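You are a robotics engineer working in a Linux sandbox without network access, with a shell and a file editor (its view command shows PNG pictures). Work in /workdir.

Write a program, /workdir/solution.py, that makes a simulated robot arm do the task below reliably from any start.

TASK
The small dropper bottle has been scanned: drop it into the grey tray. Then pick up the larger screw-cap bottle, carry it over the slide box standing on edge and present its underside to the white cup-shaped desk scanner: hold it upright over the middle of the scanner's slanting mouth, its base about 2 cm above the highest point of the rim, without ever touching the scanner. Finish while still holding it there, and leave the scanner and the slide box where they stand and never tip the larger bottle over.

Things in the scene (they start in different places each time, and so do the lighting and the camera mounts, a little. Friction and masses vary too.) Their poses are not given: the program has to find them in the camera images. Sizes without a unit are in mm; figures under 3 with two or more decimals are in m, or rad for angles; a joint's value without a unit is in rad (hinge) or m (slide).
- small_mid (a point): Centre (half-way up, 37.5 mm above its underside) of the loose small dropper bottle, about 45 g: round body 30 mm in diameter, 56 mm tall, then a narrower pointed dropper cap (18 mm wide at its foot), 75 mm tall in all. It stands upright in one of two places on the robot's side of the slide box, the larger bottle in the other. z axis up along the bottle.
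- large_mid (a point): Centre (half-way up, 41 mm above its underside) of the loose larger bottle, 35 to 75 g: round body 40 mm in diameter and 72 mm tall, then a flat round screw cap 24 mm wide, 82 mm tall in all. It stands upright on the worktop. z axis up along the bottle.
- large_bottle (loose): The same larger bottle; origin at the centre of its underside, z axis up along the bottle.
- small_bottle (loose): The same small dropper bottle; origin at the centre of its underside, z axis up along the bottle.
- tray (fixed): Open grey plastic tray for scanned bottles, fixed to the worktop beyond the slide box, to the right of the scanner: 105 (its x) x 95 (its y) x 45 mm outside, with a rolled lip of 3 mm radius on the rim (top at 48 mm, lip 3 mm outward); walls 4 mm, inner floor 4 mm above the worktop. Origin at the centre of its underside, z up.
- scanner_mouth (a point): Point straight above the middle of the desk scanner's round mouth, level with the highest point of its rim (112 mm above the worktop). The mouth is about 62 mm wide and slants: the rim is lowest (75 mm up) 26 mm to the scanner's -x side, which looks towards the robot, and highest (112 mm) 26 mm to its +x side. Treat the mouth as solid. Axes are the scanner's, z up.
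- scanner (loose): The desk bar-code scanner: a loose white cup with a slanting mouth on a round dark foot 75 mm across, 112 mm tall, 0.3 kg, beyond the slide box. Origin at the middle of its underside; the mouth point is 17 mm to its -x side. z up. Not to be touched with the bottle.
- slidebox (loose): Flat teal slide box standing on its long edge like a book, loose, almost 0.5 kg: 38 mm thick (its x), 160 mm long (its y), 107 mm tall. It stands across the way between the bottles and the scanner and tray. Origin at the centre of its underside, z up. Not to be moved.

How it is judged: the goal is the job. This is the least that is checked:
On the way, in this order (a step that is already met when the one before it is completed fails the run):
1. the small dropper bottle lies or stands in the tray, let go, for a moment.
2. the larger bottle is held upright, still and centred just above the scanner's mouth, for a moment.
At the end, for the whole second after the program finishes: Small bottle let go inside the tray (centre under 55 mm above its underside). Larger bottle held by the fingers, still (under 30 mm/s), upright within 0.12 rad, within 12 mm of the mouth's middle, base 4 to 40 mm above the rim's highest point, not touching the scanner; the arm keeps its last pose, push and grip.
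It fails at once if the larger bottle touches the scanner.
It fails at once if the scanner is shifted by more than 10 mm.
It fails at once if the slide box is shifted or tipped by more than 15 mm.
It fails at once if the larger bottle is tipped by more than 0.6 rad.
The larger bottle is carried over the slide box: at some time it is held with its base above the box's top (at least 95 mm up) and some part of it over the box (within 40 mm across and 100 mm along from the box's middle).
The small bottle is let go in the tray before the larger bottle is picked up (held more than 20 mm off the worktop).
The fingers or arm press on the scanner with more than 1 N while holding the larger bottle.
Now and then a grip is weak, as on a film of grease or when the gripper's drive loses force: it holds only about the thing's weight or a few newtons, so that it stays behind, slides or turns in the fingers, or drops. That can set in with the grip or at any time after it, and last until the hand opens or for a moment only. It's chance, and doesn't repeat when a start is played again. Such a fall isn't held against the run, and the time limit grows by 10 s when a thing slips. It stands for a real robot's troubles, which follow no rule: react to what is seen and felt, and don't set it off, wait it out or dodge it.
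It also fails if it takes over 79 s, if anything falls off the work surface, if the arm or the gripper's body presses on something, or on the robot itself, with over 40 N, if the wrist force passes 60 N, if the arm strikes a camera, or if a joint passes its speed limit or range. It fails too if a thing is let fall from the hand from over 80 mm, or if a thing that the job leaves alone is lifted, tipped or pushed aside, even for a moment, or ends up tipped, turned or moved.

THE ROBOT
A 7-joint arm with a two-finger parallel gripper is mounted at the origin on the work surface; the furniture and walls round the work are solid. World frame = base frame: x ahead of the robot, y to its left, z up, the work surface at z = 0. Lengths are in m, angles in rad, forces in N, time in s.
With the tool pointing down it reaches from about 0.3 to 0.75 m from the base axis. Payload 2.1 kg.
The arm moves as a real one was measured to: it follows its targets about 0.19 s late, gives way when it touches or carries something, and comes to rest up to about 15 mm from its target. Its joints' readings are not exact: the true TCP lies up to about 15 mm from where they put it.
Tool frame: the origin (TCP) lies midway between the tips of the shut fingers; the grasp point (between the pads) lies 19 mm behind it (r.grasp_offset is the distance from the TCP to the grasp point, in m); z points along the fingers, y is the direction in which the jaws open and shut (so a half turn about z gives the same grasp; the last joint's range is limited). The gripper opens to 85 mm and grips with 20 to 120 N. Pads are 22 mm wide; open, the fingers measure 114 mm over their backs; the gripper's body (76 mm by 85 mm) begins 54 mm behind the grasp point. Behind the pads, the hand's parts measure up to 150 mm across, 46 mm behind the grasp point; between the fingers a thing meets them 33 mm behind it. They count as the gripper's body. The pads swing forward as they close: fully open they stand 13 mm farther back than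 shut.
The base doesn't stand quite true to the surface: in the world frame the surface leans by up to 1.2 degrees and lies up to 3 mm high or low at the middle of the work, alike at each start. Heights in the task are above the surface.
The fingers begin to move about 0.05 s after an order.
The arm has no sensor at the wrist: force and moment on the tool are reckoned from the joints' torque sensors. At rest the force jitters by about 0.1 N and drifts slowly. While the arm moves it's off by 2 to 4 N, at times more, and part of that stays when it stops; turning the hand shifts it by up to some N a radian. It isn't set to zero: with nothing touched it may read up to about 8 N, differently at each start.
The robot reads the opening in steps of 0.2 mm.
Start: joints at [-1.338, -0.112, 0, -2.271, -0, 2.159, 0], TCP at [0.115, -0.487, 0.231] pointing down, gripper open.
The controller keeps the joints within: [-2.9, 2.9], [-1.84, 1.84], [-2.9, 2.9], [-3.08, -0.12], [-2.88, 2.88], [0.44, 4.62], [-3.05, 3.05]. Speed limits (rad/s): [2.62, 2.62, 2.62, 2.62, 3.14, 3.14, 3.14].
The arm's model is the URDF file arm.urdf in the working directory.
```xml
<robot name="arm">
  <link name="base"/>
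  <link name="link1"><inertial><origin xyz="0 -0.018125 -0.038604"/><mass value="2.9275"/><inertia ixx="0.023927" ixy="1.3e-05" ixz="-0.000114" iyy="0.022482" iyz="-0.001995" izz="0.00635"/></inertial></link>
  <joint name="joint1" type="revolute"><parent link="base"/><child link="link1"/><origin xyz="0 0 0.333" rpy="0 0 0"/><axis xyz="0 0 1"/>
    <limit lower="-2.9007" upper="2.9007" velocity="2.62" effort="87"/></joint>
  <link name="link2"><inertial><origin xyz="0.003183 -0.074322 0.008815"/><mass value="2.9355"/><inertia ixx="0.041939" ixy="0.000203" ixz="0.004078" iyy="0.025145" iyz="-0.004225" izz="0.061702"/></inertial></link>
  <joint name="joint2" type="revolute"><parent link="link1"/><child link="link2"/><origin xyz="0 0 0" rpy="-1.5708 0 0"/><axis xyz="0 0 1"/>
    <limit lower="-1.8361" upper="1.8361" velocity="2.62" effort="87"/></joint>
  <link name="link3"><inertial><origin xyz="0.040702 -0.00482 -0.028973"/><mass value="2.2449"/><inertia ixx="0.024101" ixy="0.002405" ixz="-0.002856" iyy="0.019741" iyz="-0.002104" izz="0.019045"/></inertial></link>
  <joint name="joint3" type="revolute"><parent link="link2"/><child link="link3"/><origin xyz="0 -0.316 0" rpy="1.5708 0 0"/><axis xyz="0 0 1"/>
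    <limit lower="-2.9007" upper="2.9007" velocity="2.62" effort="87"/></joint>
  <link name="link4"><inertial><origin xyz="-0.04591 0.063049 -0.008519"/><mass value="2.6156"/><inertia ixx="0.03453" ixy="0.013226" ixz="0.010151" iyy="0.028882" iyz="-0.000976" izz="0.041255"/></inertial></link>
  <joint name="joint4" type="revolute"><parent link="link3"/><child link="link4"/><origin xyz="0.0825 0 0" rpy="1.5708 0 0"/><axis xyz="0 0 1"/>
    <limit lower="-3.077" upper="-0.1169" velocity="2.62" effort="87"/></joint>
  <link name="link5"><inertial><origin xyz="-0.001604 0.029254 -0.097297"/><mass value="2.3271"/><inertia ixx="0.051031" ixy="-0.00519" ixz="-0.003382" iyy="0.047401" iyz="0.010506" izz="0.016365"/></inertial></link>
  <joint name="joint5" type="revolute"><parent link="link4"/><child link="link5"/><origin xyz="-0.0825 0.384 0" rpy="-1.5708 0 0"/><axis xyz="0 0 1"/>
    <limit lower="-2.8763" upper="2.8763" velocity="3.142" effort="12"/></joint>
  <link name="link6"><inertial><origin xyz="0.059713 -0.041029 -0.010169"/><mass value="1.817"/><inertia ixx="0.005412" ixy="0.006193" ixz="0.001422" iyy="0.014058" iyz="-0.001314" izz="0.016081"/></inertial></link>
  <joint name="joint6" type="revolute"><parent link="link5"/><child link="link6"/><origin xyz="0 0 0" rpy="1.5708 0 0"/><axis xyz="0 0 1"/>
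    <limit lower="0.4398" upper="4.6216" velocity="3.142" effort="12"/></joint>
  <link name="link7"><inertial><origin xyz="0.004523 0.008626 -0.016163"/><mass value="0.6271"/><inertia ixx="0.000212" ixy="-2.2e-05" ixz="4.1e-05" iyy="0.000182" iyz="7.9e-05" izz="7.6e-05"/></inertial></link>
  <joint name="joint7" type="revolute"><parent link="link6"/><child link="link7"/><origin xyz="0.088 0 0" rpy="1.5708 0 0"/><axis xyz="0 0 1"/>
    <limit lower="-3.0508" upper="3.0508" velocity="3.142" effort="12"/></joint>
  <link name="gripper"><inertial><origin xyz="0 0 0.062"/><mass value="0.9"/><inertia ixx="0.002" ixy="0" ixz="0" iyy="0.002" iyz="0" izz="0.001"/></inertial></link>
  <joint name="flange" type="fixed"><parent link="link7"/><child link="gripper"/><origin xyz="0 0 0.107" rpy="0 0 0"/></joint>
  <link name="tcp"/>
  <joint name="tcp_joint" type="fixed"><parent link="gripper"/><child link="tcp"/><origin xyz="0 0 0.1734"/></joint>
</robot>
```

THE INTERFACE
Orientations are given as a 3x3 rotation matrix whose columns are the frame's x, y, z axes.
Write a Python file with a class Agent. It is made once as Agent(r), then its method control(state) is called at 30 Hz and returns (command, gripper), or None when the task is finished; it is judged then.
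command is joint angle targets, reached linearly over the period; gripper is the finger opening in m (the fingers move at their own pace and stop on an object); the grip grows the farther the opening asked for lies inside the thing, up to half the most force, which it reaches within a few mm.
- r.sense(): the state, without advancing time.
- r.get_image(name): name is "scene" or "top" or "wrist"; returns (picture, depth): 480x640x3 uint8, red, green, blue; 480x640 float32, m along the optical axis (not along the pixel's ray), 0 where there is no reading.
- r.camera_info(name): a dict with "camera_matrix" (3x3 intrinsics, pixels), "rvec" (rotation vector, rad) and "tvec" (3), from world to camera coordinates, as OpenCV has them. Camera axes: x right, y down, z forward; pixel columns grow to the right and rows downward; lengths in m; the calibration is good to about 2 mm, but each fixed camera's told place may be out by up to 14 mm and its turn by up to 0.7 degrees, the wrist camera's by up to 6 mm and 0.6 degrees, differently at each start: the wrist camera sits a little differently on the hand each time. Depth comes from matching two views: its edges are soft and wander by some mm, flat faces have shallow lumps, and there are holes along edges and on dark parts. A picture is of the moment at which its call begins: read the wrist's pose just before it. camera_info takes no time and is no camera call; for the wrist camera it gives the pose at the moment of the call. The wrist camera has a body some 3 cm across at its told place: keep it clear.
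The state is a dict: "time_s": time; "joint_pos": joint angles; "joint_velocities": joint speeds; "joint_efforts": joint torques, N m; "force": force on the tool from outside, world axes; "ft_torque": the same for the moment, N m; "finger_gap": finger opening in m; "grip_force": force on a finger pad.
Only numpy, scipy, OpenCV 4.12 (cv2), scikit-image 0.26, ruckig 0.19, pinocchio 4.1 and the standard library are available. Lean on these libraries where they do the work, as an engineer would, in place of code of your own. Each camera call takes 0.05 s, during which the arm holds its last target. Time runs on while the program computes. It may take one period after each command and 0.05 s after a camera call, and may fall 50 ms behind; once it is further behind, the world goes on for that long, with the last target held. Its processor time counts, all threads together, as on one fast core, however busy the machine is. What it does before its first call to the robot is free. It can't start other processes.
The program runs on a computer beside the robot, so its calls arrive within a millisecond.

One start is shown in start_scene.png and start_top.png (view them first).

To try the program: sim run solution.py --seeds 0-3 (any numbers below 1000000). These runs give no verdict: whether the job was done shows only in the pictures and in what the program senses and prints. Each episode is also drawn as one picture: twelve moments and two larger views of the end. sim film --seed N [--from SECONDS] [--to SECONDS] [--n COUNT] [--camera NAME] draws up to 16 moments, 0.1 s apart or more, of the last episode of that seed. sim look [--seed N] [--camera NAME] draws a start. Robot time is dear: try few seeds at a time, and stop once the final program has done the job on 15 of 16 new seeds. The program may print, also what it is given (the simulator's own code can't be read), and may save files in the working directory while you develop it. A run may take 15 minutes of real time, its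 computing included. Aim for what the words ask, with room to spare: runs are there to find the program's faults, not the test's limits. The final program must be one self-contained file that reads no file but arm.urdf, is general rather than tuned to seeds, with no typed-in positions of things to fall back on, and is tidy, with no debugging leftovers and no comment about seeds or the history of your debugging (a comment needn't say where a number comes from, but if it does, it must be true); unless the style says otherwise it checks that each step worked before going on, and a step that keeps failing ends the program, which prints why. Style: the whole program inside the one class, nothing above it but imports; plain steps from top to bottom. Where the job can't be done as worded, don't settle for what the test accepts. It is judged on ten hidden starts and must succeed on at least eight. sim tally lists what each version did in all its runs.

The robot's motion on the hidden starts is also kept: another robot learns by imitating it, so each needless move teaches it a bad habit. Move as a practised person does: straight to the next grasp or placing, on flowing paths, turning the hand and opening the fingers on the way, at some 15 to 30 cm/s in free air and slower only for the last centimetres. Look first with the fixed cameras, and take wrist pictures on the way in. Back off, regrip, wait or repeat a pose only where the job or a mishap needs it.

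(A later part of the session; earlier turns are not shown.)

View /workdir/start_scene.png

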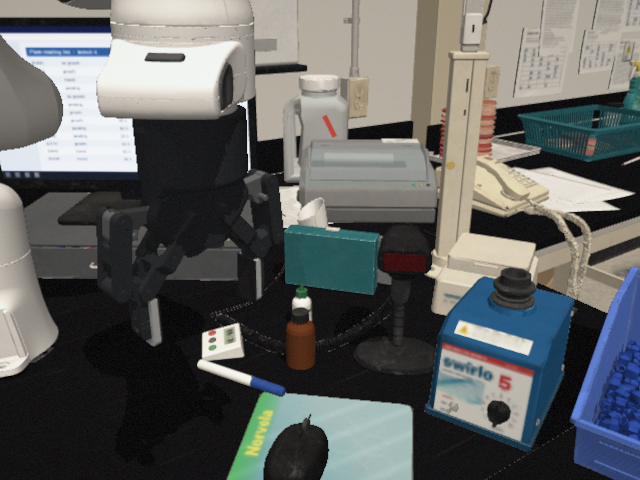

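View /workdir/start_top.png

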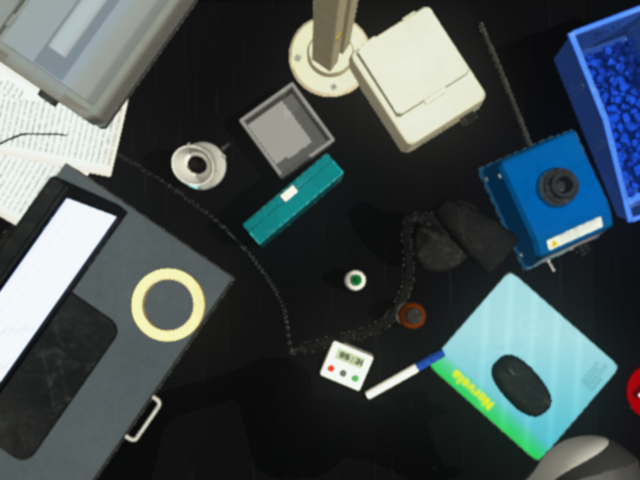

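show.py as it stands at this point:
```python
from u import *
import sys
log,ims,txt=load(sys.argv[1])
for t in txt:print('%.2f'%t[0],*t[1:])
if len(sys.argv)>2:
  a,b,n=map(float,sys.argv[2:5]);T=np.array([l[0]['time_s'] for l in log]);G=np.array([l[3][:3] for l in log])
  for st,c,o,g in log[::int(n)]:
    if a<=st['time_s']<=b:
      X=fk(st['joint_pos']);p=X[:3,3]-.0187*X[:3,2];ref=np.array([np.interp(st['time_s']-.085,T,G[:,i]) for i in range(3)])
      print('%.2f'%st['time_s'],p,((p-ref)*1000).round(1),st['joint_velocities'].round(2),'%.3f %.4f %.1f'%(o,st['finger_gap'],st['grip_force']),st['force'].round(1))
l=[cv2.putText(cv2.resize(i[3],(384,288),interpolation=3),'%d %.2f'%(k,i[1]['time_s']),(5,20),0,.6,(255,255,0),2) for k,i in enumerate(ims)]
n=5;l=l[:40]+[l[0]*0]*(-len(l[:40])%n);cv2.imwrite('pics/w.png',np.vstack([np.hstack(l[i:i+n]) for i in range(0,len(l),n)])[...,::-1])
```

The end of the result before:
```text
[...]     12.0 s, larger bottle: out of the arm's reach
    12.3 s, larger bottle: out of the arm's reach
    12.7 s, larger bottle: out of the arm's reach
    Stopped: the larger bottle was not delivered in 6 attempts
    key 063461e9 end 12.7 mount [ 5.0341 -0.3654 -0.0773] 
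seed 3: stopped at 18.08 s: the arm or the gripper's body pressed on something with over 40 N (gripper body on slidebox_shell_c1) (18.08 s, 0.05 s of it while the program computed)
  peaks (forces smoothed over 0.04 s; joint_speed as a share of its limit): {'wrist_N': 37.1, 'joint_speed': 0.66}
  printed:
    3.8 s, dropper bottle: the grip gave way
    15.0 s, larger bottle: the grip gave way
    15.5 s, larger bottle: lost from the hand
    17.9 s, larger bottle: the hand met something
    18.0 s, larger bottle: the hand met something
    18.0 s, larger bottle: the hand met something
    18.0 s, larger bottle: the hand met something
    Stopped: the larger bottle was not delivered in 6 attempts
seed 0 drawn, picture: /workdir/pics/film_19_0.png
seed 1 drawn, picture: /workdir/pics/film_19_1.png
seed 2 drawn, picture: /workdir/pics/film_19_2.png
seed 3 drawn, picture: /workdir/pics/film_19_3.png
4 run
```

```bash
cd /workdir; python show.py 0753d103 2.9 8 2 | cut -c1-190; cp pics/w.png pics/w3.png;  python show.py 063461e9 | tail -12;python show.py 066018e8 | head -22;python show.py 066c65eb | head -22
```

View /workdir/pics/film_19_3.png

View /workdir/pics/film_19_2.png

View /workdir/pics/film_19_1.png

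```text
0.10 1 plan (array([ 0.3894, -0.1941,  0.047 , -1.3379,  0.    ,  0.    ,  0.    ,  0.    ]), array([-0.,  0.,  0.])) 0.016
1.88 2 bottle dropper bottle True [ 0.3917 -0.1969  0.0025] [-0.0176  0.0355  0.9992]
2.17 3 bottle dropper bottle True [ 0.393  -0.1956  0.0029] [-0.0195  0.0354  0.9992]
2.48 4 bottle dropper bottle True [ 0.3943 -0.1924  0.0026] [-0.0212  0.0323  0.9993]
3.28 4 plan (array([ 0.632 , -0.096 ,  0.0689, -1.8615,  0.0296,  0.0249,  0.    ,  0.    ]), array([-0.,  0.,  0.])) 0.015
3.83 5 hold (array([-0.0034,  0.0002,  0.0498]), array([ 0.0056, -0.0027, -1.    ])) 1.0 0.028200000000000003 59
4.22 6 hold (array([-0.0034,  0.0002,  0.0498]), array([ 0.0077, -0.0027, -1.    ])) 1.0 0.028200000000000003 59
4.90 7 hold (array([-0.0034,  0.0002,  0.0499]), array([ 0.0091, -0.0027, -1.    ])) 1.0 0.028200000000000003 59
4.90 7 rim True [ 0.6334 -0.0999  0.0062] 0.7777580409572783 1.0
5.25 8 hold (array([-0.0031,  0.0001,  0.0499]), array([ 0.0024, -0.0027, -1.    ])) 1.0 0.028200000000000003 59
5.25 8 rim True [ 0.6344 -0.1009  0.0065] 0.7777580409572783 0.8055555555555556
5.60 9 hold (array([-0.0034,  0.0001,  0.0499]), array([ 0.0092, -0.0027, -1.    ])) 1.0 0.028200000000000003 59
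5.60 9 rim True [ 0.6344 -0.0989  0.0063] 0.8177580409572783 0.7222222222222222
6.72 10 plan (array([ 0.3609, -0.2979,  0.0596, -1.3379,  0.    , -0.15  ,  0.    ,  0.    ]), array([-0.0099,  0.0135, -0.    ])) 0.024
8.20 11 bottle larger bottle True [ 0.3522 -0.3087  0.0046] [-0.0177  0.0367  0.9992]
8.48 12 bottle larger bottle True [ 0.35   -0.3088  0.0037] [-0.0155  0.0368  0.9992]
8.80 13 bottle larger bottle True [ 0.3501 -0.3076  0.0033] [-0.0156  0.0369  0.9992]
9.60 13 plan (array([ 0.5918,  0.0306,  0.1969, -1.3379,  0.0078, -0.1068, -0.001 ,  1.2   ]), array([-0.,  0.,  0.])) 0.024
10.15 14 hold (array([0.0057, 0.    , 0.0587]), array([-0.1507, -0.0012, -0.9886])) 1.0 0.0386 60
10.53 15 hold (array([ 0.0055, -0.    ,  0.0587]), array([-0.1493, -0.0012, -0.9888])) 1.0 0.0386 60
10.95 16 hold (array([0.0058, 0.0001, 0.0587]), array([-0.1536, -0.0012, -0.9881])) 1.0 0.0386 60
11.33 17 hold (array([0.0059, 0.0001, 0.0587]), array([-0.1555, -0.0012, -0.9878])) 0.9974424552429667 0.0386 60
11.92 18 hold (array([0.0058, 0.0001, 0.0588]), array([-0.1543, -0.0012, -0.988 ])) 0.9974358974358974 0.0386 60
11.92 18 rim True [0.5944 0.0211 0.0014] 0.3235987755982988 1.0
12.20 19 hold (array([0.0058, 0.    , 0.0588]), array([-0.1542, -0.0012, -0.988 ])) 1.0 0.0386 60
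12.20 19 rim True [0.5964 0.0221 0.001 ] 0.3235987755982988 0.6388888888888888
12.52 20 hold (array([0.0056, 0.0001, 0.0589]), array([-0.1497, -0.0012, -0.9887])) 1.0 0.0386 60
12.52 20 rim True [0.5964 0.0221 0.0006] 0.2235987755982988 0.5555555555555556
12.80 21 hold (array([0.0059, 0.0001, 0.0588]), array([-0.1545, -0.0012, -0.988 ])) 1.0 0.0386 60
12.80 21 rim True [0.5964 0.0231 0.0004] 0.2835987755982988 0.5555555555555556
13.12 22 hold (array([0.0055, 0.    , 0.0588]), array([-0.1488, -0.0012, -0.9889])) 0.9974358974358974 0.0386 60
13.12 22 rim True [0.5964 0.0231 0.0003] 0.2835987755982988 0.5555555555555556
13.40 23 hold (array([0.006 , 0.0001, 0.0589]), array([-0.1545, -0.0012, -0.988 ])) 1.0 0.0386 60
13.40 23 rim True [0.5964 0.0231 0.0003] 0.3235987755982988 0.5555555555555556
2.92 [ 0.3935 -0.1922  0.0511] [ 0.3 -1.1  0.9] [ 0.02  0.05  0.    0.   -0.    0.06 -0.  ] 0.010 0.0640 0.0 [ 1.6 -1.1  0.5]
2.98 [ 0.3937 -0.1918  0.0506] [ 0.4 -0.9  1. ] [ 0.01 -0.   -0.   -0.   -0.    0.    0.  ] 0.010 0.0582 0.0 [ 1.6 -1.2  0.5]
3.05 [ 0.3937 -0.1917  0.0506] [ 0.4 -0.9  1.1] [-0.  0. -0.  0.  0.  0. -0.] 0.010 0.0484 0.0 [ 1.7 -1.2  0.6]
3.12 [ 0.3937 -0.1917  0.0506] [ 0.4 -0.9  1.1] [-0. -0. -0.  0.  0. -0. -0.] 0.010 0.0384 0.0 [ 2.  -1.1  0.5]
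3.18 [ 0.3937 -0.1918  0.0506] [ 0.4 -0.9  1.1] [-0.   -0.05 -0.    0.01  0.   -0.03  0.  ] 0.010 0.0286 47.9 [-4.7  1.2 24. ]
3.25 [ 0.394  -0.1919  0.0511] [ 0.7 -1.   1.5] [ 0.    0.01  0.   -0.   -0.    0.    0.  ] 0.010 0.0282 59.1 [ 1.5 -1.1 -0.1]
3.32 [ 0.3939 -0.1918  0.0509] [ 0.6 -1.   1.3] [ 0. -0. -0.  0.  0. -0. -0.] 0.010 0.0282 59.2 [ 1.5 -1.6  2.9]
3.38 [ 0.3939 -0.1918  0.0509] [ 0.6 -1.   1.3] [-0. -0. -0.  0.  0.  0.  0.] 0.010 0.0282 59.2 [ 1.4 -1.5  2.5]
3.45 [ 0.394  -0.1918  0.051 ] [ 0.6 -1.   0.8] [ 0.   -0.01  0.   -0.   -0.   -0.01  0.  ] 0.010 0.0282 59.1 [ 1.7 -1.5 -0. ]
3.52 [ 0.3938 -0.1918  0.0518] [ 0.4 -0.9 -0.7] [ 0.   -0.09  0.   -0.   -0.   -0.11 -0.  ] 0.010 0.0282 59.1 [ 2.  -1.5 -1. ]
3.58 [ 0.3936 -0.1917  0.0551] [ 0.3 -0.8 -2.3] [ 0.01 -0.22 -0.    0.   -0.   -0.25  0.  ] 0.010 0.0282 59.1 [ 1.2 -0.7 -2.2]
3.65 [ 0.3937 -0.1916  0.0618] [ 0.3 -0.7 -3.6] [ 0.02 -0.38  0.    0.    0.03 -0.39 -0.  ] 0.010 0.0282 59.1 [ 0.6 -1.3 -2.4]
3.72 [ 0.3939 -0.1914  0.072 ] [ 0.6 -0.6 -4.2] [ 0.03 -0.52  0.   -0.    0.05 -0.52  0.  ] 0.010 0.0282 59.1 [-0.2 -0.6 -3.1]
3.83 [ 0.394  -0.1909  0.097 ] [ 0.6 -0.1 -3.6] [ 0.02 -0.69  0.    0.03  0.06 -0.71 -0.04] 0.010 0.0282 59.1 [ 0.8  0.8 -2. ]
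3.90 [ 0.3939 -0.1908  0.1142] [ 0.5 -0.  -2.4] [ 0.01 -0.7   0.    0.09  0.05 -0.74 -0.05] 0.010 0.0282 59.1 [ 1.2  0.2 -1. ]
3.97 [ 0.3945 -0.1909  0.1315] [ 0.5 -0.3 -1.3] [ 0.03 -0.62 -0.    0.15  0.04 -0.75  0.  ] 0.010 0.0282 59.1 [ 1.3  2.2 -1.1]
4.03 [ 0.3958 -0.1903  0.1478] [ 0.1 -0.4 -0.4] [ 0.07 -0.48 -0.    0.23  0.06 -0.72  0.05] 0.010 0.0282 59.1 [ 0.5  0.6 -0.5]
4.10 [ 0.3989 -0.189   0.1625] [-0.4 -0.5  0.2] [ 0.12 -0.31  0.    0.31  0.03 -0.63  0.23] 0.010 0.0282 59.1 [-0.9 -0.4  1.7]
4.22 [ 0.4099 -0.1843  0.1817] [-0.8 -0.3  0.7] [ 0.24  0.03 -0.    0.42 -0.   -0.42  0.52] 0.010 0.0282 59.1 [ 0.7 -0.5  0.9]
4.28 [ 0.4197 -0.1798  0.1886] [-1.   0.2  1.4] [ 0.29  0.22  0.    0.48 -0.   -0.29  0.57] 0.010 0.0282 59.1 [ 0.2 -0.2  1.2]
4.35 [ 0.4311 -0.1746  0.1922] [-1.3  0.7  0.9] [ 0.32  0.37  0.    0.51  0.   -0.17  0.74] 0.010 0.0282 59.1 [-1.8 -1.3  0.5]
4.42 [ 0.4449 -0.1687  0.1933] [-1.6  1.   0.5] [ 0.35  0.51  0.    0.59 -0.   -0.1   0.83] 0.010 0.0282 59.1 [-1.6 -0.8  1.1]
4.48 [ 0.4606 -0.1622  0.1929] [-1.6  1.3 -0. ] [ 0.36  0.59  0.    0.67 -0.   -0.1   0.9 ] 0.010 0.0282 59.1 [-0.3 -0.7  1.5]
4.55 [ 0.4778 -0.1553  0.1924] [-1.4  1.4 -0.6] [ 0.36  0.63  0.    0.75 -0.   -0.13  0.94] 0.010 0.0282 59.1 [ 0.2 -1.2  0.1]
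4.62 [ 0.4962 -0.1482  0.1922] [-1.   1.4 -0.7] [ 0.35  0.66  0.    0.82  0.   -0.16  0.95] 0.010 0.0282 59.1 [1.4 0.4 0.1]
4.68 [ 0.515  -0.1409  0.1924] [-0.6  1.3 -0.6] [ 0.33  0.66  0.    0.86 -0.   -0.2   0.94] 0.010 0.0282 59.1 [-0.  -0.4 -1.4]
4.75 [ 0.5337 -0.1338  0.1927] [-0.2  1.2 -0.3] [ 0.31  0.65  0.    0.87  0.   -0.22  0.9 ] 0.010 0.0282 59.1 [ 1.3 -0.2 -0.9]
4.82 [ 0.5517 -0.127   0.193 ] [0.1 1.  0.1] [ 0.28  0.63  0.    0.86  0.   -0.23  0.84] 0.010 0.0282 59.1 [0.6 1.8 1.1]
4.93 [ 0.5804 -0.1161  0.1936] [0.8 0.8 0.6] [ 0.22  0.56  0.    0.81  0.   -0.24  0.76] 0.010 0.0282 59.1 [ 1.6 -1.  -1.2]
5.00 [ 0.5944 -0.1107  0.1937] [0.7 0.5 0.8] [ 0.17  0.48  0.    0.68 -0.   -0.21  0.56] 0.010 0.0282 59.1 [ 0.8 -0.5 -1.9]
5.07 [ 0.6059 -0.1064  0.1933] [0.4 0.3 0.7] [ 0.13  0.42  0.    0.58 -0.   -0.16  0.49] 0.010 0.0282 59.1 [ 3.8 -0.8  0.1]
5.13 [ 0.6152 -0.1034  0.1917] [0.2 0.1 0.9] [ 0.09  0.37 -0.    0.44 -0.   -0.06  0.37] 0.010 0.0282 59.1 [ 3.4 -0.6  0.2]
5.25 [ 0.6254 -0.101   0.1831] [-0.4 -0.1  1. ] [ 0.02  0.31 -0.    0.16  0.    0.16  0.19] 0.010 0.0282 59.1 [2.4 1.1 0.4]
5.32 [ 0.6286 -0.1008  0.1737] [-0.2 -0.2  1.2] [ 0.    0.31  0.    0.01 -0.01  0.27  0.11] 0.010 0.0282 59.1 [3.2 0.1 1.4]
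5.38 [ 0.6298 -0.101   0.1616] [-0.7 -0.5  0.8] [ 0.    0.33 -0.   -0.06 -0.03  0.37  0.06] 0.010 0.0282 59.1 [ 2.8 -1.5  1.2]
5.45 [ 0.6303 -0.1011  0.1471] [-0.8 -0.5  0.6] [-0.    0.35 -0.   -0.11 -0.03  0.45  0.03] 0.010 0.0282 59.1 [ 3.6 -1.2  1.2]
5.52 [ 0.6303 -0.1011  0.1312] [-1.  -0.3 -0.1] [ 0.    0.38  0.   -0.1  -0.03  0.47  0.02] 0.010 0.0282 59.1 [ 3.2 -0.3 -0.6]
5.63 [ 0.6307 -0.101   0.1046] [-1.   0.3 -1.9] [-0.    0.36 -0.   -0.05 -0.02  0.42  0.02] 0.010 0.0282 59.1 [ 3.2 -1.2 -1.1]
5.70 [ 0.6309 -0.1009  0.0922] [-1.   0.5 -2.2] [-0.    0.29  0.   -0.01 -0.01  0.3   0.01] 0.010 0.0282 59.1 [ 3.2 -0.2 -0.3]
5.77 [ 0.6313 -0.1008  0.0831] [-0.6  0.6 -2.1] [ 0.    0.21  0.   -0.   -0.    0.22  0.01] 0.010 0.0282 59.1 [ 3.4 -0.9  0.3]
5.83 [ 0.6317 -0.1007  0.0774] [-0.2  0.4 -1.5] [-0.    0.11  0.    0.   -0.    0.13  0.01] 0.010 0.0282 59.1 [ 3.9 -1.2 -0.2]
5.90 [ 0.6321 -0.1007  0.075 ] [ 0.2 -0.1 -0.6] [ 0.    0.03 -0.   -0.   -0.    0.05  0.01] 0.010 0.0282 59.1 [ 3.2 -0.8 -0.6]
5.97 [ 0.6324 -0.1006  0.0749] [ 0.5 -0.5  0.4] [ 0.   -0.01  0.   -0.   -0.    0.03  0.01] 0.046 0.0282 59.1 [ 3.5 -0.8  0.3]
6.03 [ 0.6326 -0.1005  0.075 ] [ 0.8 -0.8  0.6] [ 0.  0.  0. -0. -0. -0.  0.] 0.046 0.0296 6.7 [ 3.1 -0.4  0.2]
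6.10 [ 0.6326 -0.1003  0.075 ] [ 0.8 -0.9  0.6] [ 0.    0.    0.   -0.   -0.01  0.   -0.  ] 0.046 0.0390 0.0 [ 3.  -0.5  0.5]
6.17 [ 0.6326 -0.1002  0.075 ] [ 0.8 -0.8  0.6] [ 0. -0.  0. -0. -0. -0. -0.] 0.046 0.0458 0.0 [ 3.1 -0.2  0.7]
6.23 [ 0.6326 -0.1001  0.075 ] [ 0.8 -0.6  0.6] [ 0.  0. -0. -0. -0.  0.  0.] 0.046 0.0460 0.0 [ 2.9 -0.5  0.7]
6.30 [ 0.6327 -0.0999  0.0752] [ 0.9 -0.4  0.1] [ 0.01 -0.02 -0.   -0.   -0.   -0.   -0.  ] 0.046 0.0460 0.0 [ 3.3 -0.7  0.3]
6.37 [ 0.6331 -0.0998  0.077 ] [ 1.2 -0.3 -0.9] [ 0.   -0.08 -0.   -0.   -0.   -0.08 -0.  ] 0.046 0.0460 0.0 [ 2.9 -0.2 -1. ]
6.43 [ 0.6331 -0.0997  0.0817] [ 1.2 -0.2 -1.9] [ 0.   -0.18 -0.   -0.    0.   -0.18 -0.  ] 0.046 0.0460 0.0 [ 2.7 -0.7 -0.9]
6.50 [ 0.6329 -0.0997  0.0899] [ 1.  -0.2 -2.5] [ 0.   -0.27 -0.   -0.   -0.   -0.27  0.  ] 0.046 0.0460 0.0 [ 2.6  0.3 -0.9]
6.57 [ 0.6325 -0.0997  0.1013] [ 0.6 -0.2 -2.5] [ 0.   -0.35  0.    0.01 -0.   -0.34 -0.  ] 0.046 0.0460 0.0 [1.9 0.7 0.3]
6.63 [ 0.6321 -0.0997  0.115 ] [ 0.3 -0.3 -1.7] [ 0.   -0.37  0.    0.04 -0.   -0.4   0.  ] 0.046 0.0460 0.0 [2.6 1.5 0.5]
6.75 [ 0.6319 -0.0999  0.1407] [ 0.  -0.4  0.9] [ 0.01 -0.33  0.    0.11  0.   -0.43 -0.  ] 0.046 0.0460 0.0 [2. 0. 1.]
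6.82 [ 0.632  -0.1     0.1537] [ 0.1 -0.5  2. ] [ 0.   -0.26  0.    0.09  0.   -0.33 -0.  ] 0.046 0.0460 0.0 [ 1.1 -0.7  1. ]
6.88 [ 0.6317 -0.1001  0.1634] [ 0.1 -0.5  2.6] [-0.   -0.19 -0.    0.05  0.   -0.24 -0.01] 0.046 0.0460 0.0 [ 1.3 -0.3  0.6]
6.95 [ 0.6309 -0.1001  0.1695] [ 0.2 -0.   2.4] [-0.   -0.12 -0.   -0.    0.   -0.14 -0.06] 0.046 0.0460 0.0 [ 0.6 -0.5  0.2]
7.02 [ 0.6291 -0.1002  0.1721] [0.7 0.8 1.8] [-0.02 -0.1  -0.   -0.12  0.02 -0.01 -0.13] 0.046 0.0460 0.0 [ 1.5 -0.7  1.1]
7.08 [ 0.6253 -0.1011  0.1717] [0.6 1.8 0.4] [-0.06 -0.13  0.   -0.25  0.06  0.08 -0.23] 0.046 0.0460 0.0 [ 2.  -1.   1.2]
7.15 [ 0.6197 -0.1033  0.1701] [ 0.6  2.3 -1.2] [-0.12 -0.21  0.   -0.37  0.1   0.14 -0.35] 0.046 0.0460 0.0 [ 3.  -0.5 -0.2]
7.22 [ 0.6121 -0.1071  0.1689] [ 0.6  2.1 -2.4] [-0.18 -0.29 -0.   -0.47  0.13  0.17 -0.47] 0.046 0.0460 0.0 [ 4.3  0.3 -0.4]
7.28 [ 0.6026 -0.1126  0.1685] [ 0.5  1.4 -2.8] [-0.23 -0.37 -0.   -0.56  0.15  0.18 -0.59] 0.046 0.0460 0.0 [ 3.1 -0.9 -0. ]
7.35 [ 0.5911 -0.1194  0.1687] [ 0.4  0.5 -2.7] [-0.28 -0.44 -0.   -0.62  0.18  0.18 -0.71] 0.046 0.0460 0.0 [ 2.5 -0.2 -0.7]
7.42 [ 0.5778 -0.1272  0.1693] [ 0.1 -0.3 -2.1] [-0.32 -0.48 -0.   -0.67  0.2   0.16 -0.82] 0.046 0.0460 0.0 [ 2.1  0.2 -0.3]
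7.48 [ 0.5631 -0.1357  0.17  ] [-0.2 -0.7 -1.3] [-0.37 -0.51 -0.   -0.69  0.22  0.14 -0.92] 0.046 0.0460 0.0 [ 1.9 -0.5 -1.5]
7.55 [ 0.5472 -0.145   0.1706] [-0.5 -0.6 -0.7] [-0.41 -0.51 -0.   -0.68  0.23  0.1  -1.01] 0.046 0.0460 0.0 [ 3.2 -0.3 -0.5]
7.62 [ 0.5304 -0.1549  0.1711] [-0.7 -0.3 -0.3] [-0.45 -0.5  -0.   -0.65  0.23  0.06 -1.09] 0.046 0.0460 0.0 [2.7 0.1 0.4]
7.68 [ 0.5132 -0.1656  0.1712] [-0.8  0.2 -0.1] [-0.5  -0.46 -0.   -0.59  0.22  0.01 -1.14] 0.046 0.0460 0.0 [2.9 1.6 1.4]
7.75 [ 0.4961 -0.1773  0.1711] [-0.7  0.4 -0.2] [-0.54 -0.41 -0.   -0.52  0.2  -0.   -1.18] 0.046 0.0460 0.0 [ 2.1  0.9 -0.3]
7.82 [ 0.4791 -0.1897  0.1708] [-0.6  0.5 -0.5] [-0.58 -0.35 -0.   -0.43  0.17 -0.08 -1.19] 0.074 0.0460 0.0 [2.5 0.6 0.1]
7.88 [ 0.4624 -0.2026  0.1705] [-0.6  0.4 -0.9] [-0.6  -0.28 -0.   -0.33  0.14 -0.14 -1.18] 0.074 0.0474 0.0 [ 2.7  0.4 -0.3]
7.95 [ 0.4464 -0.2157  0.1702] [-0.6  0.2 -1.1] [-0.6  -0.22 -0.   -0.24  0.1  -0.18 -1.13] 0.074 0.0568 0.0 [2.7 0.3 0.7]
9.58 13 plan (array([ 0.5733,  0.0314,  0.1952, -1.0761,  0.0137, -0.1091, -0.0019,  1.2   ]), array([-0.,  0.,  0.])) 0.031
10.13 14 hold (array([0.0061, 0.    , 0.057 ]), array([-0.1374, -0.0011, -0.9905])) 1.0 0.0396 17
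10.55 15 hold (array([ 0.0071, -0.0001,  0.0616]), array([-0.1405, -0.0011, -0.9901])) 1.0 0.0402 0
10.55 15 plan (array([ 0.3967, -0.185 ,  0.0639, -1.0761,  0.0137, -0.104 , -0.0018,  0.    ]), array([ 0., -0.,  0.])) 0.015
11.37 16 bottle larger bottle True [ 0.377  -0.2042  0.0219] [-0.7455 -0.6664 -0.0098]
11.65 17 bottle larger bottle True [ 0.377  -0.2041  0.0218] [-0.74   -0.6726 -0.0028]
11.73 18 bottle larger bottle True [ 0.3768 -0.2049  0.0221] [-0.746  -0.6657 -0.0164]
12.02 19 bottle larger bottle True [ 0.3774 -0.2041  0.0219] [-0.7465 -0.6653 -0.0056]
12.10 20 bottle larger bottle True [ 0.3776 -0.2046  0.0219] [-0.7562 -0.6543 -0.0061]
12.38 21 bottle larger bottle True [ 0.3774 -0.2044  0.0219] [-0.7463 -0.6656 -0.0107]
12.47 22 bottle larger bottle True [ 0.3776 -0.2042  0.022 ] [-0.7533 -0.6576 -0.0098]
12.75 23 bottle larger bottle True [ 0.3769 -0.2042  0.0219] [-0.7419 -0.6704 -0.0092]
0.10 1 plan (array([ 0.3643, -0.2839,  0.047 , -1.3379,  0.    ,  0.    ,  0.    ,  0.    ]), array([-0.,  0.,  0.])) 0.02
1.55 2 bottle dropper bottle True [ 0.3571 -0.2993  0.0024] [-0.0094  0.0368  0.9993]
1.90 3 bottle dropper bottle True [ 0.3602 -0.298   0.0032] [-0.0124  0.0361  0.9993]
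2.32 4 bottle dropper bottle True [ 0.3617 -0.295   0.0028] [-0.0143  0.0342  0.9993]
3.08 4 plan (array([ 0.6305, -0.0865,  0.0691, -1.5997,  0.0153,  0.0338,  0.    ,  0.    ]), array([-0.,  0.,  0.])) 0.017
3.23 5 hold (array([-0.0013, -0.0002,  0.0483]), array([ 0.003 , -0.0011, -1.    ])) 0.416 0.0304 0
3.58 6 bottle dropper bottle True [ 0.361  -0.2946  0.0026] [-0.0148  0.0334  0.9993]
3.87 7 bottle dropper bottle True [ 0.3609 -0.2947  0.0026] [-0.0143  0.0329  0.9994]
3.87 7 plan (array([ 0.3602, -0.2932,  0.0496, -1.3379,  0.0063,  0.0353,  0.    ,  0.    ]), array([-0., -0.,  0.])) 0.019
3.95 8 bottle dropper bottle True [ 0.3609 -0.2947  0.0027] [-0.0145  0.0334  0.9993]
4.23 9 bottle dropper bottle True [ 0.361  -0.2946  0.0027] [-0.015   0.033   0.9993]
4.62 10 bottle dropper bottle True [ 0.3609 -0.2946  0.0026] [-0.0141  0.0331  0.9994]
5.38 10 plan (array([ 0.6309, -0.0862,  0.069 , -1.8615,  0.0231,  0.0277,  0.    ,  0.    ]), array([-0.,  0.,  0.])) 0.015
5.93 11 hold (array([-0.0011,  0.0003,  0.049 ]), array([ 0.001 , -0.0006, -1.    ])) 0.9974489795918368 0.0284 59
6.35 12 hold (array([-0.0012,  0.0002,  0.0491]), array([ 0.0054, -0.0006, -1.    ])) 1.0 0.0284 59
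7.37 13 hold (array([-0.0012,  0.0003,  0.0492]), array([ 0.0046, -0.0006, -1.    ])) 1.0 0.0284 59
7.37 13 rim True [ 0.6298 -0.0895  0.0047] 0.6930382858376184 1.0
7.72 14 hold (array([-0.0009,  0.0002,  0.0491]), array([ 0.001 , -0.0006, -1.    ])) 1.0 0.0284 59
7.72 14 rim True [ 0.6318 -0.0905  0.0054] 0.6930382858376184 0.8055555555555556
8.07 15 hold (array([-0.001 ,  0.0002,  0.0492]), array([-0.0005, -0.0006, -1.    ])) 1.0 0.0284 59
8.07 15 rim True [ 0.6308 -0.0885  0.0054] 0.6930382858376184 0.7222222222222222
9.18 16 plan (array([ 0.4066, -0.2047,  0.0598, -1.8615,  0.    , -0.15  ,  0.    ,  0.    ]), array([ 0., -0.,  0.])) 0.024
0.10 1 plan (array([ 0.3202, -0.2618,  0.047 , -2.1233,  0.    ,  0.    ,  0.    ,  0.    ]), array([-0.,  0.,  0.])) 0.019
1.48 2 bottle dropper bottle True [ 0.3284 -0.2939  0.0025] [-0.0137  0.0345  0.9993]
1.83 3 bottle dropper bottle True [ 0.3315 -0.2923  0.003 ] [-0.0174  0.0326  0.9993]
2.22 4 bottle dropper bottle True [ 0.3321 -0.29    0.0024] [-0.0178  0.0316  0.9993]
2.98 4 plan (array([ 0.6262, -0.0931,  0.0684, -1.8615,  0.0261,  0.0252,  0.    ,  0.    ]), array([-0.,  0.,  0.])) 0.02
3.53 5 hold (array([-0.0023, -0.    ,  0.0492]), array([ 0.0059, -0.0022, -1.    ])) 0.9974160206718347 0.0284 59
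3.75 6 hold (array([-0.0021,  0.0001,  0.0536]), array([ 0.0043, -0.0022, -1.    ])) 0.9973684210526316 0.0342 0
3.75 6 plan (array([ 0.3302, -0.2899,  0.057 , -2.1182,  0.0317,  0.0177,  0.    ,  0.    ]), array([ 0., -0.,  0.])) 0.018
4.03 7 hold (array([-0.0021,  0.0001,  0.0536]), array([ 0.0043, -0.0022, -1.    ])) 0.9973684210526316 0.034 0
4.62 8 bottle dropper bottle False [ 0.3321 -0.29    0.0024] [-0.0178  0.0316  0.9993]
5.47 9 bottle dropper bottle True [ 0.3417 -0.3163  0.0197] [ 0.2574 -0.9661  0.0212]
5.75 10 bottle dropper bottle True [ 0.3416 -0.3167  0.0196] [ 0.2579 -0.9655  0.0368]
5.75 10 plan (array([ 0.3487, -0.3435,  0.0296, -1.3098,  0.    ,  0.0369,  0.    ,  0.    ]), array([-0.0105, -0.0039,  0.    ])) 0.021
6.50 11 bottle dropper bottle True [ 0.3399 -0.3163  0.0189] [ 0.2693 -0.9626  0.0306]
6.85 12 bottle dropper bottle True [ 0.3403 -0.3157  0.0184] [ 0.2752 -0.9607  0.0358]
7.23 13 bottle dropper bottle True [ 0.3416 -0.3138  0.0182] [ 0.2672 -0.9631  0.0331]
8.00 13 plan (array([ 0.6251, -0.0809,  0.0606, -1.5716,  0.0189,  0.0354,  0.    ,  0.    ]), array([-0.0389,  0.0414,  0.    ])) 0.014
8.55 14 hold (array([-0.0291, -0.    ,  0.0102]), array([ 1.    , -0.0011, -0.0035])) 0.9947780678851175 0.028 59
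8.93 15 hold (array([-0.029 , -0.0001,  0.0102]), array([ 1.    , -0.0011, -0.002 ])) 1.0 0.028 59
10.15 16 hold (array([-0.029 ,  0.0001,  0.0104]), array([ 1.    , -0.0011, -0.0052])) 1.0 0.028 59
10.15 16 rim True [ 0.6322 -0.0933  0.006 ] 0.48359877559829884 0.9722222222222222
10.50 17 hold (array([-0.0289,  0.0001,  0.0103]), array([ 1.    , -0.0011, -0.0017])) 1.0 0.028 59
```

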